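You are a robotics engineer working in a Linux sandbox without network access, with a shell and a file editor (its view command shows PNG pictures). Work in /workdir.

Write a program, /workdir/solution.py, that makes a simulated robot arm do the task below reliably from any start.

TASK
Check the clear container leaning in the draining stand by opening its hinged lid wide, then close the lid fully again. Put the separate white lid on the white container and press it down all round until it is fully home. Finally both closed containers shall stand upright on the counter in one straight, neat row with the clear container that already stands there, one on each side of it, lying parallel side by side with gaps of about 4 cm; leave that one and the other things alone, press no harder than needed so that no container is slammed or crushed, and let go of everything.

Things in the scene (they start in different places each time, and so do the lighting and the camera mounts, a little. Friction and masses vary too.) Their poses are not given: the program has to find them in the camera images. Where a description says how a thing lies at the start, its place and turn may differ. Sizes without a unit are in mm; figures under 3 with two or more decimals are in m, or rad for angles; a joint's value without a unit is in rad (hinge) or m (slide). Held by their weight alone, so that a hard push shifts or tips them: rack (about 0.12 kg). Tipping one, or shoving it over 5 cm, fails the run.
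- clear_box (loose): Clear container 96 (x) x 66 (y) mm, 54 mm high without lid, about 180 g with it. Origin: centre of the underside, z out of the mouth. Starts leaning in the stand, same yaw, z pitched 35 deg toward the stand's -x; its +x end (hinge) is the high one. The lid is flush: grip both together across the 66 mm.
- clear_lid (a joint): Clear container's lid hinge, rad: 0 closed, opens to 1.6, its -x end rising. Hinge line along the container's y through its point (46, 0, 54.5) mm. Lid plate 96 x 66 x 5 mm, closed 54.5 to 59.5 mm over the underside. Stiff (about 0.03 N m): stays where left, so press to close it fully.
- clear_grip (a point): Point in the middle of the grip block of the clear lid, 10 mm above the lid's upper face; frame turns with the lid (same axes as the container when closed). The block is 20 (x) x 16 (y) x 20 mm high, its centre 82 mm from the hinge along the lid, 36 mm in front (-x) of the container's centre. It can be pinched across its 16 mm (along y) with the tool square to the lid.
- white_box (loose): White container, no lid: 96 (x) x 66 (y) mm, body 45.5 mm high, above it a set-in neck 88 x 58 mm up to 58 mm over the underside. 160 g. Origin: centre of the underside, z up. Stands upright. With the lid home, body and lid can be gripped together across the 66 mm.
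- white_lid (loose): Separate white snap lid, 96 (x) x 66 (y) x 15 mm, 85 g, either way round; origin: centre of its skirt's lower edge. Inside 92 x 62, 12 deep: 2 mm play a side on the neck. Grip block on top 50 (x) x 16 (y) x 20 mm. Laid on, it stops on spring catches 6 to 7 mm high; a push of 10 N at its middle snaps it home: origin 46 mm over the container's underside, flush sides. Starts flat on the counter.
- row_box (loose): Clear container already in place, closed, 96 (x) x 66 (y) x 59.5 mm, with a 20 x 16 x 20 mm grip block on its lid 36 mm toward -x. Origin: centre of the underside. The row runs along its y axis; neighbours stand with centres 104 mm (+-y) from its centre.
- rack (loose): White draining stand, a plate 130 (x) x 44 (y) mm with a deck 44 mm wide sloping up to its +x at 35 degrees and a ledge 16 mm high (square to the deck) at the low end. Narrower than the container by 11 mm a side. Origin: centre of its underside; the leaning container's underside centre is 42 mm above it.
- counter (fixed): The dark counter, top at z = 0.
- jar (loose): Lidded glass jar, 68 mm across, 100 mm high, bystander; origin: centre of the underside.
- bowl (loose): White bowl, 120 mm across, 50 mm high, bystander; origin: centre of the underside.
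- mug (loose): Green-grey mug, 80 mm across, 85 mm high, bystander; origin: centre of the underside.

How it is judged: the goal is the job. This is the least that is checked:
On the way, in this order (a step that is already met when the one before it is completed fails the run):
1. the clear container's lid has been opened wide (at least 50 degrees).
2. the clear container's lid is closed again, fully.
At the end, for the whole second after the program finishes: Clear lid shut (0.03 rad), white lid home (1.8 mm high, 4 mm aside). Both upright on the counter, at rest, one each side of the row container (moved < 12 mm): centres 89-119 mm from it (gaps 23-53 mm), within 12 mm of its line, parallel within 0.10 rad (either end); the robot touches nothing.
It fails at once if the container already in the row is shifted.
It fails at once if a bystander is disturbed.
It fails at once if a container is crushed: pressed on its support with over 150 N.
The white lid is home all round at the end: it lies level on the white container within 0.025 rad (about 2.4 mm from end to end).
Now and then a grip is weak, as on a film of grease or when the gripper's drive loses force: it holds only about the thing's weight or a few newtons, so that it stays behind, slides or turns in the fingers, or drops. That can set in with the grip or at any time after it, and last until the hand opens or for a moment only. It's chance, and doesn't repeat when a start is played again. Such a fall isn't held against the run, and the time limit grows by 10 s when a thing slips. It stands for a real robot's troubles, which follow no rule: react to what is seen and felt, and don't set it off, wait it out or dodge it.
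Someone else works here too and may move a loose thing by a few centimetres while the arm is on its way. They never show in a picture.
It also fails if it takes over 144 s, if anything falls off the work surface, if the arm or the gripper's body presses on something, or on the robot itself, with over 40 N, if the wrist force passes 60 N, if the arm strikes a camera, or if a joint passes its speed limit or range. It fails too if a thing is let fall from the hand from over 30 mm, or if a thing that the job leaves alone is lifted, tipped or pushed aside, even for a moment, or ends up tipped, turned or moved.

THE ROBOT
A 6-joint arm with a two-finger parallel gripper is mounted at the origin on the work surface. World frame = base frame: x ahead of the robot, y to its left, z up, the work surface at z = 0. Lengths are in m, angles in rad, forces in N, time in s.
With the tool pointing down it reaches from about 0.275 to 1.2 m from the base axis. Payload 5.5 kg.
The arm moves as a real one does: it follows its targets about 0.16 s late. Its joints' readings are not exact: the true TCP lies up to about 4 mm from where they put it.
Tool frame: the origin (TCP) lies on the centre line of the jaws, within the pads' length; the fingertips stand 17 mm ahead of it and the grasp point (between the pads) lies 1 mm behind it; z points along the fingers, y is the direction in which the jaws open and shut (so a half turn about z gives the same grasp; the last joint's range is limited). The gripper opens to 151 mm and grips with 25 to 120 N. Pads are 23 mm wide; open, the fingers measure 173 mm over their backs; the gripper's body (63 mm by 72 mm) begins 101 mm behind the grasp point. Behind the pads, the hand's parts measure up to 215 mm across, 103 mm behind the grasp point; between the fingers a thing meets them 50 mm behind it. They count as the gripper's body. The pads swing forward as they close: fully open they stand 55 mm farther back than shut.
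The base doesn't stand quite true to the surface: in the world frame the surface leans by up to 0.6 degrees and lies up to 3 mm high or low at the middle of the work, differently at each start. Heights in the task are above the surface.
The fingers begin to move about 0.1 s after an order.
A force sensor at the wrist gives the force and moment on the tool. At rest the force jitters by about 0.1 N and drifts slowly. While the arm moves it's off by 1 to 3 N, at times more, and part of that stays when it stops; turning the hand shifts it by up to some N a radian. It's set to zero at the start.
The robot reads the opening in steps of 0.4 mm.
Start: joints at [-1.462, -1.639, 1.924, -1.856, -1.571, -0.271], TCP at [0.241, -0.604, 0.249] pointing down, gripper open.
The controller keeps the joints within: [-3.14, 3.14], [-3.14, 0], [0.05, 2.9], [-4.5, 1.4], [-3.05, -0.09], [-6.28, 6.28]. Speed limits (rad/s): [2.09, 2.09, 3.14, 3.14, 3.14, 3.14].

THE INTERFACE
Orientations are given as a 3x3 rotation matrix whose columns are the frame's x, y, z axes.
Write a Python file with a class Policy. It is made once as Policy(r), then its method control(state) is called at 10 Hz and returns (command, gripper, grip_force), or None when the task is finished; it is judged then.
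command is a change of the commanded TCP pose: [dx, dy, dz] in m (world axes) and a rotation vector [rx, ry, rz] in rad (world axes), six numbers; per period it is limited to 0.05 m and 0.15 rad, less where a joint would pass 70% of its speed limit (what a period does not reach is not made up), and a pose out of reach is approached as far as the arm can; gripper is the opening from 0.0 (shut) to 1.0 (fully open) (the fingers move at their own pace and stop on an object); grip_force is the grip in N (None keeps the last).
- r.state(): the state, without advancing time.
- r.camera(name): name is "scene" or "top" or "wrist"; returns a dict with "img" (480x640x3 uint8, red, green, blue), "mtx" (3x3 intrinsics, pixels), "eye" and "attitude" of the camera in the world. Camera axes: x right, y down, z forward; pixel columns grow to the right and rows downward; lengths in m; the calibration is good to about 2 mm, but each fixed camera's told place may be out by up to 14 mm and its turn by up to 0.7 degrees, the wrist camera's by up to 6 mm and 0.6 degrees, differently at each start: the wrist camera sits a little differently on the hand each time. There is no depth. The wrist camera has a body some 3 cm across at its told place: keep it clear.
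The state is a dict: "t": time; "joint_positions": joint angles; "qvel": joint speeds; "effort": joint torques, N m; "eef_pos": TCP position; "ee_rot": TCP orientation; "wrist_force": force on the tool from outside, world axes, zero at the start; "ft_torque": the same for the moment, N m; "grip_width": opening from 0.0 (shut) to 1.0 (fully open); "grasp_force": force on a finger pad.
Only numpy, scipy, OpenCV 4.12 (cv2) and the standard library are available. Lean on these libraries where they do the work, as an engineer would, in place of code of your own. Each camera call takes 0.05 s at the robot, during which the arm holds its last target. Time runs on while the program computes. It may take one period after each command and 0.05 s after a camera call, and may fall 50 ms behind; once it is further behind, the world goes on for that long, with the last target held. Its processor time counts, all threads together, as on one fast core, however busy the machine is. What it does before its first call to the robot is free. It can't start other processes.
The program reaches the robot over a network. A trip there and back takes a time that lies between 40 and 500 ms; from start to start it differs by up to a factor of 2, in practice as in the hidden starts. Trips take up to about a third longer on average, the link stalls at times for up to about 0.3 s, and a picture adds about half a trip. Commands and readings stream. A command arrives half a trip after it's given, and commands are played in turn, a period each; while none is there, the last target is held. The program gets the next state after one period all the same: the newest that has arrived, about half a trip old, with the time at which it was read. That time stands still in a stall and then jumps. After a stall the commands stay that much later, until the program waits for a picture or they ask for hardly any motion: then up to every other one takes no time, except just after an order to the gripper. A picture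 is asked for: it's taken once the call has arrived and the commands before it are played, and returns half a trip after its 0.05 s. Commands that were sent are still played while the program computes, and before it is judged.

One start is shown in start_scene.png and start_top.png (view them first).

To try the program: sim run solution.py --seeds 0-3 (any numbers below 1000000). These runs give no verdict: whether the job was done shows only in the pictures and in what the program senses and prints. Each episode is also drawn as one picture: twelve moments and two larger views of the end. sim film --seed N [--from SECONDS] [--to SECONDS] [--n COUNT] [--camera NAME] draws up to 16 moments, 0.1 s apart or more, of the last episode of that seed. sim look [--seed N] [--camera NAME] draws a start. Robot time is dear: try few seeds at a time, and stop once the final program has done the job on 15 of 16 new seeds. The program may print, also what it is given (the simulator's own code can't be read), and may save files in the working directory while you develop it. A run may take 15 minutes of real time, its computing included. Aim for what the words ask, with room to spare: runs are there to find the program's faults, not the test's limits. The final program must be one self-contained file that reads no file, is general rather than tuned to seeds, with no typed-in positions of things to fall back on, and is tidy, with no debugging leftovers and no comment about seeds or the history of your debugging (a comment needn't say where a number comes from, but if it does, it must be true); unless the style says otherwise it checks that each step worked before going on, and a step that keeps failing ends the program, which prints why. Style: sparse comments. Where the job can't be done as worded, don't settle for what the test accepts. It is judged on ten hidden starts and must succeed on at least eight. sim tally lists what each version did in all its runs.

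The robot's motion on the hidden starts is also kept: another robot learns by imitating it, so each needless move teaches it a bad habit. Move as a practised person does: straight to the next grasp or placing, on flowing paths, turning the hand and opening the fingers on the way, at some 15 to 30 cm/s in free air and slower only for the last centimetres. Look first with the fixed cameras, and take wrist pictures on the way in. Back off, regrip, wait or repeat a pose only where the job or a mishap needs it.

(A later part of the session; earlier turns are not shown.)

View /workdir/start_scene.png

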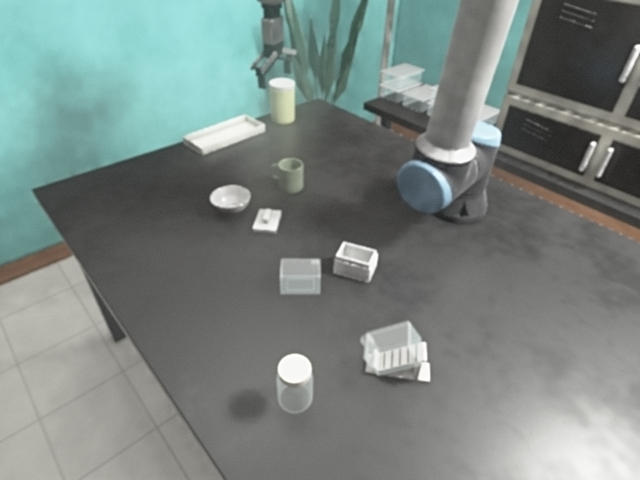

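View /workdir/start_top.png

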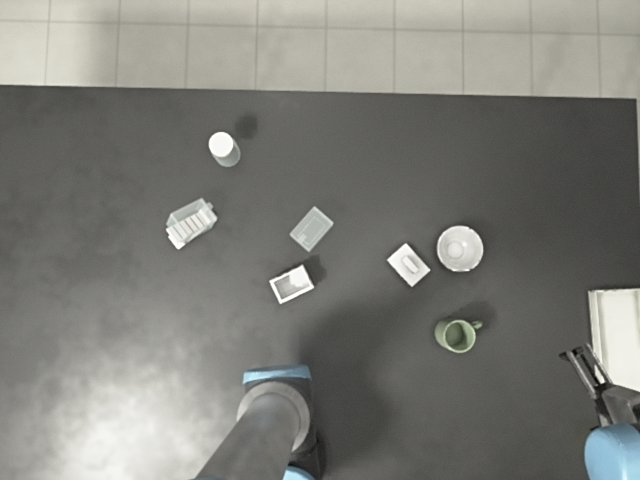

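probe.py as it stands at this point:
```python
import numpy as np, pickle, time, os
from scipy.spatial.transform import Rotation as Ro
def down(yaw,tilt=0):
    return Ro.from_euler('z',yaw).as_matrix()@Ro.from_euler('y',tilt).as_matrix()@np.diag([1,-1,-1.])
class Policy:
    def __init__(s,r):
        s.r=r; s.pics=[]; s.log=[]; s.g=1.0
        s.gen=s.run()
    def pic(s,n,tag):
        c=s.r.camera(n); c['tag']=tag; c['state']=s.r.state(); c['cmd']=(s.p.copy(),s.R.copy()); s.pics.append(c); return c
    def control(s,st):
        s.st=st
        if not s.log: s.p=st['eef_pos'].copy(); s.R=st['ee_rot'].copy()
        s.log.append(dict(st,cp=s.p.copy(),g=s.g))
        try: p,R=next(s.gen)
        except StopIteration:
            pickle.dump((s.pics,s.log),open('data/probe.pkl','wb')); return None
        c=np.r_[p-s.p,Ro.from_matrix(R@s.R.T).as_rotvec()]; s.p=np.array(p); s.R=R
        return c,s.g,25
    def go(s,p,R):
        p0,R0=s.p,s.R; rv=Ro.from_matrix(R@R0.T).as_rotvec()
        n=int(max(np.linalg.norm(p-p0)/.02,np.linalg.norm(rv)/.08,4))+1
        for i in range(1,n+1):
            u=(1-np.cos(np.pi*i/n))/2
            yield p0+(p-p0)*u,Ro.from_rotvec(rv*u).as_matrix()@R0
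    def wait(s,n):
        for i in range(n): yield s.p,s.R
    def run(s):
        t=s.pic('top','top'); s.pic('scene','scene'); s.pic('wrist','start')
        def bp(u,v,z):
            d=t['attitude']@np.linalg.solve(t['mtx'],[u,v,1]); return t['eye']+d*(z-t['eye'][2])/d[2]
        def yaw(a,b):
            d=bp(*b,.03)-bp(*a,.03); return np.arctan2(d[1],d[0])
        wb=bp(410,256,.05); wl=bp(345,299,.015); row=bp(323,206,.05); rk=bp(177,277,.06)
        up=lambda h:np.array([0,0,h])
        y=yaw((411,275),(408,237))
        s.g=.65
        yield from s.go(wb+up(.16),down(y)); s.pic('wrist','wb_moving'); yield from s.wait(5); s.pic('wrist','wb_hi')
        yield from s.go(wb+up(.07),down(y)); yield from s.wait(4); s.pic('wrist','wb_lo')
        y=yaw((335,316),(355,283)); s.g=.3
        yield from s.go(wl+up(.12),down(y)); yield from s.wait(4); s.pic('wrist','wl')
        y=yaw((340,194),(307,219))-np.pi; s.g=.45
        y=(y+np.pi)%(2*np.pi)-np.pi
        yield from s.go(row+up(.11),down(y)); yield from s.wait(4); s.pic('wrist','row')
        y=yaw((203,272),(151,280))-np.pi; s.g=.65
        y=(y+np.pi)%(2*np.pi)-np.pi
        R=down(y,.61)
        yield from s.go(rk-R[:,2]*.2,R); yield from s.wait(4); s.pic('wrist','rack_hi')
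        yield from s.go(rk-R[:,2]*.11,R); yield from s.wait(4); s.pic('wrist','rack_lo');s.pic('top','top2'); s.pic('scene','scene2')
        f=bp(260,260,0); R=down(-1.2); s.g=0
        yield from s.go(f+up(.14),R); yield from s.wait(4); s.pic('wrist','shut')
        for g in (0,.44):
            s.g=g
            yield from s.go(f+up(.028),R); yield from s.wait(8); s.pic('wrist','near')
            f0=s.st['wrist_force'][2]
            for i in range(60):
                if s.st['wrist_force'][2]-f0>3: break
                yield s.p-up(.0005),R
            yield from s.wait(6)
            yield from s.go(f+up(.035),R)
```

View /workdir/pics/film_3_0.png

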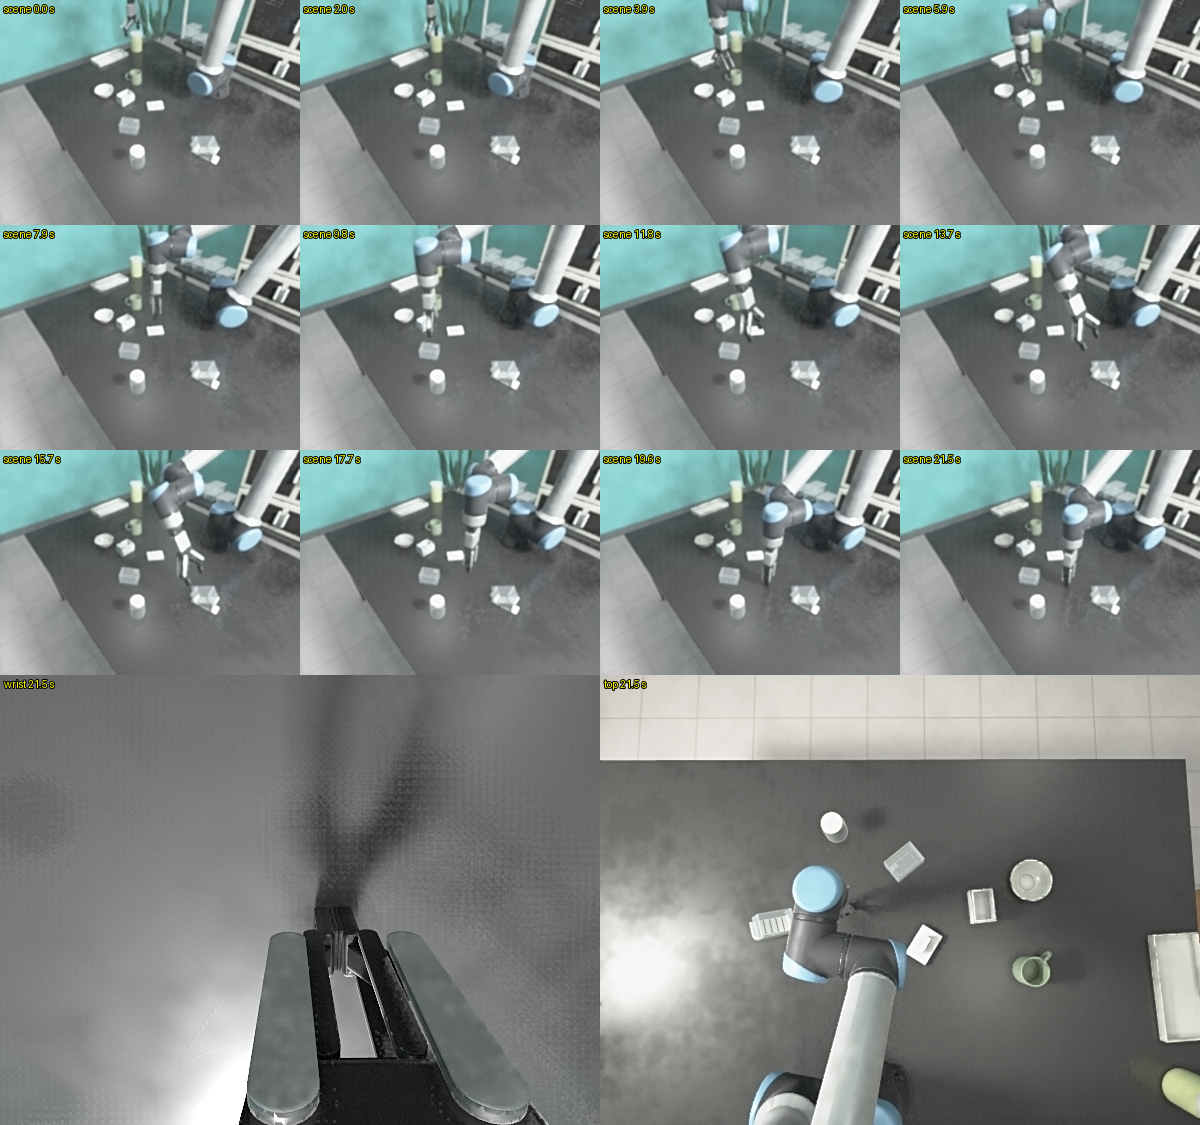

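```bash
cd /workdir; python3 - <<'E'
s=open('probe.py').read()
s=s.replace("s.pics.append(c); return c","s.put(('pic',c)); return c").replace("s.gen=s.run()","s.gen=s.run(); s.f=open('data/probe.pkl','wb')\n    def put(s,x): pickle.dump(x,s.f); s.f.flush()")
s=s.replace("s.log.append(dict(st,cp=s.p.copy(),g=s.g))","s.log.append(1); s.put(('st',dict(st,cp=s.p.copy(),g=s.g)))").replace("pickle.dump((s.pics,s.log),open('data/probe.pkl','wb')); ","")
s=s.replace("f+up(.028)","f+up(.025-g*.018)").replace("range(60)","range(130)").replace(".0005",".00015").replace(">3:",">2:")
open('probe.py','w').write(s)
open('ld.py','w').write('''import pickle,numpy as np,cv2
np.set_printoptions(precision=4,suppress=True,linewidth=200)
def load(p):
    f=open(p,'rb');P=[];L=[]
    while 1:
        try:k,x=pickle.load(f)
        except Exception:break
        (P if k=='pic' else L).append(x)
    return P,L
''')
E
sim run probe.py --seeds 0; python3 -c "
from ld import *
P,L=load('data/probe.pkl')
I=[p['img'][...,::-1] for p in P if p['tag'] in('wb_moving','wb_hi','wb_lo','wl','row','rack_hi','rack_lo','shut','near')]
cv2.imwrite('m.png',np.vstack([np.hstack(I[i:i+3]) for i in (0,3,6)]))
for p in P: print(p['tag'],p['state']['t'],p['eye'],p['state']['eef_pos'],p['cmd'][0],p['state']['ee_rot'].T@(p['eye']-p['state']['eef_pos']))
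for l in L[::1]: print('%.2f'%l['t'],l['cp'],l['eef_pos'],l['wrist_force'].round(1),l['g'],round(l['grip_width']*151,1),round(l['grasp_force'],1))
" > out.txt; head -70 out.txt; tail -n +170 out.txt
```

View /workdir/m.png

```text
seed 0: ran (32.27 s)
  peaks (forces smoothed over 0.04 s; joint_speed as a share of its limit): {'wrist_N': 35.13, 'joint_speed': 0.33}
seed 0 drawn, picture: /workdir/pics/film_4_0.png
1 run
top 0.325 [ 0.4415 -0.0738  1.2333] [ 0.241  -0.6037  0.249 ] [ 0.241  -0.6037  0.249 ] [-0.4179 -0.3827 -0.9843]
scene 0.8417 [1.0605 0.5476 0.8327] [ 0.241  -0.6037  0.249 ] [ 0.241  -0.6037  0.249 ] [-0.7654 -1.1879 -0.5837]
start 1.3167 [ 0.2921 -0.68    0.4553] [ 0.241  -0.6037  0.249 ] [ 0.241  -0.6037  0.249 ] [ 0.0898 -0.0192 -0.2063]
wb_moving 4.0083 [ 0.6195 -0.2878  0.417 ] [ 0.5344 -0.3049  0.2101] [ 0.5353 -0.304   0.21  ] [ 0.0858 -0.0134 -0.2069]
wb_hi 5.0167 [ 0.6241 -0.2806  0.4163] [ 0.5353 -0.304   0.21  ] [ 0.5353 -0.304   0.21  ] [ 0.0898 -0.0192 -0.2063]
wb_lo 6.4083 [ 0.6241 -0.2806  0.3265] [ 0.5353 -0.304   0.12  ] [ 0.5353 -0.304   0.12  ] [ 0.0898 -0.0192 -0.2065]
wl 8.3333 [ 0.5145 -0.1702  0.3413] [ 0.4282 -0.1383  0.135 ] [ 0.4282 -0.1383  0.135 ] [ 0.09   -0.0192 -0.2063]
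row 10.5083 [ 0.7364 -0.1448  0.3663] [ 0.6674 -0.0843  0.16  ] [ 0.6674 -0.0843  0.16  ] [ 0.0898 -0.0191 -0.2063]
rack_hi 13.0 [ 0.5511 -0.0146  0.3416] [0.5053 0.1727 0.2239] [0.5052 0.1727 0.2239] [ 0.0899 -0.0193 -0.2063]
rack_lo 14.4 [0.5438 0.0363 0.268 ] [0.498  0.2237 0.1502] [0.4981 0.2237 0.1502] [ 0.0899 -0.0192 -0.2065]
top2 14.9 [ 0.4415 -0.0738  1.2333] [0.4981 0.2237 0.1502] [0.4981 0.2237 0.1502] [-0.3855  0.0975 -1.052 ]
scene2 15.3583 [1.0605 0.5476 0.8327] [0.4981 0.2237 0.1502] [0.4981 0.2237 0.1502] [-0.5896 -0.6021 -0.4206]
shut 17.2083 [0.5844 0.0079 0.3462] [0.5339 0.0846 0.14  ] [0.5339 0.0846 0.14  ] [ 0.0898 -0.0192 -0.2062]
near 19.1583 [0.5844 0.0078 0.2313] [0.5339 0.0846 0.025 ] [0.5339 0.0846 0.025 ] [ 0.0898 -0.0192 -0.2063]
near 25.9417 [0.5844 0.0078 0.2234] [0.5339 0.0846 0.0171] [0.5339 0.0846 0.0171] [ 0.0898 -0.0192 -0.2063]
0.00 [ 0.241  -0.6037  0.249 ] [ 0.241  -0.6037  0.249 ] [0. 0. 0.] 1.0 151.0 0.0
1.40 [ 0.2425 -0.6022  0.2488] [ 0.241  -0.6037  0.249 ] [ 0.1  0.  -0. ] 0.65 151.0 0.0
1.48 [ 0.2469 -0.5976  0.2482] [ 0.241  -0.6037  0.249 ] [-0.1 -0.   0.1] 0.65 151.0 0.0
1.58 [ 0.2543 -0.5902  0.2472] [ 0.241  -0.6037  0.249 ] [0.1 0.1 0. ] 0.65 151.0 0.0
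1.72 [ 0.2643 -0.5799  0.2459] [ 0.2413 -0.6034  0.249 ] [ 0.1  0.3 -0. ] 0.65 148.1 0.0
1.78 [ 0.2769 -0.5671  0.2442] [ 0.2421 -0.6026  0.2489] [-1.3 -0.  -0.3] 0.65 141.1 0.0
1.88 [ 0.2918 -0.552   0.2423] [ 0.2451 -0.5996  0.2485] [-0.3 -0.6 -0.3] 0.65 127.2 0.0
2.02 [ 0.3086 -0.5349  0.24  ] [ 0.2532 -0.5914  0.2474] [-0.6 -0.6  0.1] 0.65 103.3 0.0
2.12 [ 0.327  -0.5161  0.2376] [ 0.2604 -0.584   0.2464] [-1.4 -0.6  0.8] 0.65 98.2 0.0
2.18 [ 0.3467 -0.4961  0.235 ] [ 0.2658 -0.5786  0.2458] [-2.1 -0.4 -0.5] 0.65 98.2 0.0
2.30 [ 0.3672 -0.4752  0.2323] [ 0.2791 -0.5653  0.244 ] [-1.1  0.8  1. ] 0.65 98.2 0.0
2.40 [ 0.3881 -0.4538  0.2295] [ 0.2936 -0.5506  0.2421] [-1.  -0.6 -1.1] 0.65 98.2 0.0
2.52 [ 0.4091 -0.4325  0.2267] [ 0.3133 -0.5308  0.2395] [-2.3 -0.8 -0.6] 0.65 98.2 0.0
2.58 [ 0.4296 -0.4116  0.224 ] [ 0.3239 -0.52    0.2381] [-2.  -0.5  0.6] 0.65 98.2 0.0
2.72 [ 0.4493 -0.3916  0.2214] [ 0.3515 -0.4921  0.2345] [-0.5  2.1 -2. ] 0.65 98.2 0.0
2.78 [ 0.4677 -0.3728  0.219 ] [ 0.3651 -0.4783  0.2327] [ 0.7  0.  -2.3] 0.65 98.2 0.0
2.91 [ 0.4845 -0.3557  0.2167] [ 0.391  -0.452   0.2292] [-0.7 -1.  -0.6] 0.65 98.2 0.0
3.00 [ 0.4993 -0.3406  0.2148] [ 0.41   -0.4327  0.2267] [-2.8 -2.7  0.9] 0.65 98.2 0.0
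3.07 [ 0.5119 -0.3278  0.2131] [ 0.4236 -0.4189  0.2249] [-1.9  0.9  0.4] 0.65 98.2 0.0
3.21 [ 0.522  -0.3175  0.2118] [ 0.4512 -0.3906  0.2212] [-2.4 -1.4  0.1] 0.65 98.2 0.0
3.27 [ 0.5293 -0.31    0.2108] [ 0.4633 -0.3782  0.2196] [-1.2 -0.6  0.9] 0.65 98.2 0.0
3.39 [ 0.5338 -0.3055  0.2102] [ 0.4829 -0.3581  0.217 ] [-2.9 -0.9  0.5] 0.65 98.2 0.0
3.46 [ 0.5353 -0.304   0.21  ] [ 0.4929 -0.3477  0.2157] [-1.7 -0.2  0.2] 0.65 98.2 0.0
4.12 [ 0.5353 -0.304   0.21  ] [ 0.535  -0.3042  0.21  ] [-2.3 -1.1 -0. ] 0.65 98.2 0.0
4.22 [ 0.5353 -0.304   0.21  ] [ 0.5352 -0.304   0.21  ] [-2.3 -0.9  0.1] 0.65 98.2 0.0
4.32 [ 0.5353 -0.304   0.21  ] [ 0.5353 -0.304   0.21  ] [-2.4 -0.7 -0.1] 0.65 98.2 0.0
4.41 [ 0.5353 -0.304   0.21  ] [ 0.5353 -0.304   0.21  ] [-2.4 -0.8 -0.1] 0.65 98.2 0.0
4.52 [ 0.5353 -0.304   0.21  ] [ 0.5353 -0.304   0.21  ] [-2.5 -0.9 -0.2] 0.65 98.2 0.0
5.11 [ 0.5353 -0.304   0.2014] [ 0.5353 -0.304   0.21  ] [-2.5 -1.   0. ] 0.65 98.2 0.0
5.21 [ 0.5353 -0.304   0.1789] [ 0.5353 -0.304   0.21  ] [-2.4 -0.9 -0.2] 0.65 98.2 0.0
5.30 [ 0.5353 -0.304   0.1511] [ 0.5353 -0.304   0.21  ] [-2.4 -0.8 -0.2] 0.65 98.2 0.0
5.42 [ 0.5353 -0.304   0.1286] [ 0.5353 -0.304   0.2097] [-2.6 -0.7  0.4] 0.65 98.2 0.0
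5.52 [ 0.5353 -0.304   0.12  ] [ 0.5356 -0.3043  0.2051] [-3.2 -1.8  3.1] 0.65 98.2 0.0
5.61 [ 0.5353 -0.304   0.12  ] [ 0.5358 -0.3045  0.1925] [-2.3 -0.5  2.1] 0.65 98.2 0.0
5.72 [ 0.5353 -0.304   0.12  ] [ 0.5359 -0.3045  0.169 ] [-1.9 -2.9  1.4] 0.65 98.2 0.0
5.82 [ 0.5353 -0.304   0.12  ] [ 0.5356 -0.3043  0.146 ] [-2.3 -2.1 -1.1] 0.65 98.2 0.0
5.88 [ 0.5353 -0.304   0.12  ] [ 0.5353 -0.304   0.1355] [-1.9 -1.9 -0.7] 0.65 98.2 0.0
6.48 [ 0.5327 -0.2999  0.1204] [ 0.5353 -0.304   0.12  ] [-2.4 -0.9 -0.1] 0.3 98.2 0.0
6.62 [ 0.5251 -0.2881  0.1214] [ 0.5353 -0.304   0.12  ] [-2.3 -0.7 -0.1] 0.3 98.2 0.0
6.72 [ 0.5132 -0.2698  0.1231] [ 0.5353 -0.304   0.12  ] [-2.4 -1.  -0.1] 0.3 98.2 0.0
6.83 [ 0.4983 -0.2467  0.1252] [ 0.5352 -0.3038  0.12  ] [-1.7 -1.4 -0.1] 0.3 98.2 0.0
6.92 [ 0.4817 -0.2211  0.1275] [ 0.5337 -0.3015  0.1203] [-2.5 -1.8  0.4] 0.3 86.5 0.0
7.02 [ 0.4652 -0.1956  0.1298] [ 0.5294 -0.2949  0.1208] [-1.8 -2.5 -0.1] 0.3 71.8 0.0
7.12 [ 0.4503 -0.1725  0.1319] [ 0.5201 -0.2805  0.1223] [-2.3 -1.3  1.3] 0.3 54.6 0.0
7.22 [ 0.4384 -0.1541  0.1336] [ 0.5079 -0.2613  0.1243] [-1.5 -1.1 -0.3] 0.3 45.4 0.0
7.31 [ 0.4308 -0.1424  0.1346] [ 0.4957 -0.2423  0.1262] [-1.5 -0.4  0.2] 0.3 45.4 0.0
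7.41 [ 0.4282 -0.1383  0.135 ] [ 0.4799 -0.2177  0.1285] [-2.9  1.3  0.6] 0.3 45.4 0.0
7.53 [ 0.4282 -0.1383  0.135 ] [ 0.4618 -0.1897  0.1311] [-1.9  1.3 -0.2] 0.3 45.4 0.0
7.62 [ 0.4282 -0.1383  0.135 ] [ 0.4494 -0.1705  0.1327] [-2.5  0.7 -0.9] 0.3 45.4 0.0
7.70 [ 0.4282 -0.1383  0.135 ] [ 0.4403 -0.1566  0.1338] [-2.7  1.9 -1. ] 0.3 45.4 0.0
7.83 [ 0.4282 -0.1383  0.135 ] [ 0.4322 -0.1442  0.1347] [-1.8  1.5 -0.5] 0.3 45.4 0.0
8.42 [ 0.4317 -0.1375  0.1354] [ 0.4282 -0.1383  0.135 ] [-1.3 -0.1  0.1] 0.45 45.4 0.0
8.53 [ 0.4419 -0.1352  0.1364] [ 0.4282 -0.1383  0.135 ] [-1.5 -0.1  0.1] 0.45 45.4 0.0
8.63 [ 0.4583 -0.1315  0.1381] [ 0.4282 -0.1383  0.135 ] [-1.4 -0.1 -0.1] 0.45 45.4 0.0
8.73 [ 0.4798 -0.1266  0.1404] [ 0.4288 -0.1382  0.135 ] [-1.3 -0.1  0.3] 0.45 48.0 0.0
22.15 [0.5339 0.0846 0.0203] [0.5339 0.0846 0.0212] [-0.1  0.4 -0. ] 0 0.0 0.0
22.37 [0.5339 0.0846 0.0202] [0.5339 0.0846 0.0209] [0.  0.7 0.1] 0 -0.0 0.0
22.44 [0.5339 0.0846 0.02  ] [0.5339 0.0846 0.0208] [-0.   0.4  0. ] 0 -0.0 0.0
22.51 [0.5339 0.0846 0.0199] [0.5339 0.0846 0.0207] [-0.   0.5  0.2] 0 0.0 0.0
22.67 [0.5339 0.0846 0.0197] [0.5339 0.0846 0.0205] [-0.1  0.1  0.1] 0 0.0 0.0
22.75 [0.5339 0.0846 0.0196] [0.5339 0.0846 0.0204] [ 0.   0.3 -0. ] 0 0.0 0.0
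22.84 [0.5339 0.0846 0.0194] [0.5339 0.0846 0.0202] [ 0.2  0.4 -0. ] 0 0.0 0.0
22.95 [0.5339 0.0846 0.0193] [0.5339 0.0846 0.0201] [-0.6  0.6  1.8] 0 0.0 0.9
23.05 [0.5339 0.0846 0.0191] [0.534  0.0846 0.02  ] [-3.2  0.8  7.2] 0 0.0 3.4
23.17 [0.5339 0.0846 0.0191] [0.534  0.0846 0.02  ] [-6.   1.2 12.9] 0 0.0 6.4
23.27 [0.5339 0.0846 0.0191] [0.5341 0.0846 0.0199] [-8.7  1.5 18.2] 0 0.0 9.1
23.37 [0.5339 0.0846 0.0191] [0.5341 0.0846 0.0199] [-11.4   1.9  24. ] 0 0.0 11.8
23.47 [0.5339 0.0846 0.0191] [0.5341 0.0846 0.0199] [-14.3   2.1  28.9] 0 0.0 14.4
23.56 [0.5339 0.0846 0.0191] [0.5342 0.0846 0.0199] [-15.2   2.2  30.7] 0 0.0 15.3
23.64 [0.5339 0.0846 0.0191] [0.5342 0.0846 0.0199] [-15.5   2.2  31.2] 0 0.0 15.5
23.77 [0.5339 0.0846 0.0207] [0.5342 0.0846 0.0199] [-15.7   2.2  31.4] 0 0.0 15.6
23.82 [0.5339 0.0846 0.0246] [0.5342 0.0846 0.0199] [-15.6   2.3  31.5] 0 0.0 15.7
23.97 [0.5339 0.0846 0.0295] [0.5342 0.0846 0.0199] [-15.7   2.3  31.4] 0 0.0 15.7
24.04 [0.5339 0.0846 0.0335] [0.5342 0.0846 0.0199] [-15.5   2.3  30.6] 0 0.0 15.3
24.06 [0.5339 0.0846 0.035 ] [0.5342 0.0846 0.0199] [-14.4   2.1  28.3] 0 0.0 14.2
24.06 [0.5339 0.0846 0.0333] [0.5342 0.0846 0.0199] [-14.4   2.1  28.3] 0.44 0.0 14.2
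24.37 [0.5339 0.0846 0.0288] [0.5339 0.0846 0.0259] [-0.4  0.2  0.5] 0.44 0.0 0.0
24.43 [0.5339 0.0846 0.0233] [0.534  0.0846 0.0278] [-0.2 -0.3  0.7] 0.44 0.0 0.0
24.53 [0.5339 0.0846 0.0188] [0.5339 0.0846 0.0292] [-0.3 -0.2 -0. ] 0.44 0.0 0.0
24.67 [0.5339 0.0846 0.0171] [0.5339 0.0846 0.0323] [-0.6  0.5  0.2] 0.44 -0.0 0.0
24.77 [0.5339 0.0846 0.0171] [0.534  0.0846 0.0337] [-0.5  0.1  0.2] 0.44 2.6 0.0
24.85 [0.5339 0.0846 0.0171] [0.5341 0.0846 0.0331] [-0.1  0.1  0.2] 0.44 15.8 0.0
24.97 [0.5339 0.0846 0.0171] [0.5341 0.0846 0.0295] [-0.6  0.3  0.4] 0.44 34.4 0.0
25.06 [0.5339 0.0846 0.0171] [0.534  0.0846 0.0252] [ 0.3  0.2 -0.1] 0.44 49.1 0.0
25.16 [0.5339 0.0846 0.0171] [0.5339 0.0846 0.021 ] [-0.2 -0.5  0.1] 0.44 64.9 0.0
25.23 [0.5339 0.0846 0.0171] [0.5338 0.0846 0.0189] [ 0.3 -0.7 -0.2] 0.44 66.3 0.0
25.33 [0.5339 0.0846 0.0171] [0.5338 0.0846 0.0176] [-0.4  0.1 -0.1] 0.44 66.3 0.0
25.45 [0.5339 0.0846 0.0171] [0.5339 0.0846 0.0172] [0.  0.2 0. ] 0.44 66.3 0.0
26.08 [0.5339 0.0846 0.0169] [0.5339 0.0846 0.0171] [-0.1  0.2  0.1] 0.44 66.3 0.0
26.17 [0.5339 0.0846 0.0168] [0.5339 0.0846 0.0171] [-0.1  0.2  0.3] 0.44 66.3 0.0
26.28 [0.5339 0.0846 0.0166] [0.5339 0.0846 0.0171] [-0.1  0.2  0.2] 0.44 66.3 0.0
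26.38 [0.5339 0.0846 0.0165] [0.5339 0.0846 0.0171] [0.1 0.1 0.3] 0.44 66.3 0.0
26.43 [0.5339 0.0846 0.0163] [0.5339 0.0846 0.017 ] [-0.   0.   0.1] 0.44 66.3 0.0
26.58 [0.5339 0.0846 0.0162] [0.5339 0.0846 0.0168] [-0.2  0.   0.2] 0.44 66.3 0.0
26.69 [0.5339 0.0846 0.016 ] [0.5339 0.0846 0.0167] [-0.1  0.2  0.2] 0.44 66.3 0.0
26.77 [0.5339 0.0846 0.0159] [0.5339 0.0846 0.0166] [-0.  -0.1 -0. ] 0.44 66.3 0.0
26.85 [0.5339 0.0846 0.0157] [0.5339 0.0846 0.0164] [-0.4  0.   0.1] 0.44 66.3 0.0
26.92 [0.5339 0.0846 0.0156] [0.5339 0.0846 0.0163] [-0.1  0.   0. ] 0.44 66.3 0.0
26.92 [0.5339 0.0846 0.0154] [0.5339 0.0846 0.0163] [-0.1  0.   0. ] 0.44 66.3 0.0
27.19 [0.5339 0.0846 0.0153] [0.5339 0.0846 0.016 ] [-0.2  0.   0.1] 0.44 66.3 0.0
27.28 [0.5339 0.0846 0.0151] [0.5339 0.0846 0.0159] [-0.   0.1 -0.1] 0.44 66.3 0.0
27.39 [0.5339 0.0846 0.015 ] [0.5339 0.0846 0.0158] [-0.   0.1 -0.2] 0.44 66.3 0.0
27.49 [0.5339 0.0846 0.0148] [0.5339 0.0846 0.0156] [0.1 0.3 0.3] 0.44 66.3 0.0
27.59 [0.5339 0.0846 0.0147] [0.5339 0.0846 0.0154] [-0.   0.3  0.2] 0.44 66.3 0.0
27.68 [0.5339 0.0846 0.0145] [0.5339 0.0846 0.0152] [-0.1  0.1 -0.1] 0.44 66.3 0.0
27.79 [0.5339 0.0846 0.0144] [0.5339 0.0846 0.0151] [-0.1  0.2  0.1] 0.44 66.3 0.0
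27.89 [0.5339 0.0846 0.0142] [0.5339 0.0846 0.0149] [-0.1  0.1  0.1] 0.44 66.3 0.0
27.97 [0.5339 0.0846 0.0141] [0.5339 0.0846 0.0148] [-0.3  0.  -0. ] 0.44 66.3 0.0
28.09 [0.5339 0.0846 0.0139] [0.5339 0.0846 0.0146] [-0.1  0.2 -0. ] 0.44 66.3 0.0
28.19 [0.5339 0.0846 0.0138] [0.5339 0.0846 0.0145] [-0.3  0.1  0.1] 0.44 66.3 0.0
28.29 [0.5339 0.0846 0.0136] [0.5339 0.0846 0.0143] [-0.2  0.3  0.2] 0.44 66.3 0.0
28.39 [0.5339 0.0846 0.0135] [0.5339 0.0846 0.0142] [-0.2  0.2  0.1] 0.44 66.3 0.0
28.42 [0.5339 0.0846 0.0133] [0.5339 0.0846 0.0141] [-0.4  0.2  0.3] 0.44 66.3 0.0
28.42 [0.5339 0.0846 0.0132] [0.5339 0.0846 0.0141] [-0.4  0.2  0.3] 0.44 66.3 0.0
28.69 [0.5339 0.0846 0.013 ] [0.5339 0.0846 0.0137] [-0.   0.2  0.1] 0.44 66.3 0.0
28.79 [0.5339 0.0846 0.0129] [0.5339 0.0846 0.0137] [0.1 0.3 0.1] 0.44 66.3 0.0
28.85 [0.5339 0.0846 0.0127] [0.5339 0.0846 0.0136] [0.1 0.2 0. ] 0.44 66.3 0.0
28.98 [0.5339 0.0846 0.0126] [0.5339 0.0846 0.0135] [0.2 0.3 0.1] 0.44 66.3 0.0
29.07 [0.5339 0.0846 0.0124] [0.5339 0.0846 0.0133] [0.  0.  0.2] 0.44 66.3 0.0
29.18 [0.5339 0.0846 0.0123] [0.5339 0.0846 0.013 ] [ 0.1 -0.   0.1] 0.44 66.3 0.0
29.27 [0.5339 0.0846 0.0121] [0.5339 0.0846 0.0129] [-0.   0.   0.1] 0.44 66.3 0.0
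29.39 [0.5339 0.0846 0.012 ] [0.5339 0.0846 0.0127] [-0.9  0.3  1.8] 0.44 66.3 0.9
29.48 [0.5339 0.0846 0.0118] [0.534  0.0846 0.0127] [-2.7  0.4  5.8] 0.44 66.3 2.8
29.59 [0.5339 0.0846 0.0118] [0.534  0.0846 0.0126] [-5.5  0.6 10.2] 0.44 66.3 5.1
29.68 [0.5339 0.0846 0.0118] [0.5341 0.0846 0.0126] [-7.3  0.7 13.7] 0.44 66.3 6.9
29.77 [0.5339 0.0846 0.0118] [0.5341 0.0846 0.0125] [-9.7  1.1 18.2] 0.44 66.3 9.0
29.88 [0.5339 0.0846 0.0118] [0.5342 0.0846 0.0125] [-12.1   1.2  22.6] 0.44 66.3 11.3
29.99 [0.5339 0.0846 0.0118] [0.5342 0.0846 0.0125] [-13.4   1.5  24.6] 0.44 66.3 12.4
30.09 [0.5339 0.0846 0.0118] [0.5342 0.0846 0.0125] [-13.6   1.3  25.1] 0.44 66.3 12.6
30.15 [0.5339 0.0846 0.014 ] [0.5342 0.0846 0.0125] [-13.8   1.2  25.3] 0.44 66.3 12.6
30.15 [0.5339 0.0846 0.0198] [0.5342 0.0846 0.0125] [-13.8   1.2  25.3] 0.44 66.3 12.6
30.38 [0.5339 0.0846 0.027 ] [0.5342 0.0846 0.0125] [-13.8   1.3  25.1] 0.44 66.3 12.7
30.48 [0.5339 0.0846 0.0328] [0.5342 0.0846 0.0125] [-13.9   1.3  25.3] 0.44 66.3 12.7
30.55 [0.5339 0.0846 0.035 ] [0.5342 0.0846 0.0125] [-10.9   0.5  19. ] 0.44 66.3 9.5
```

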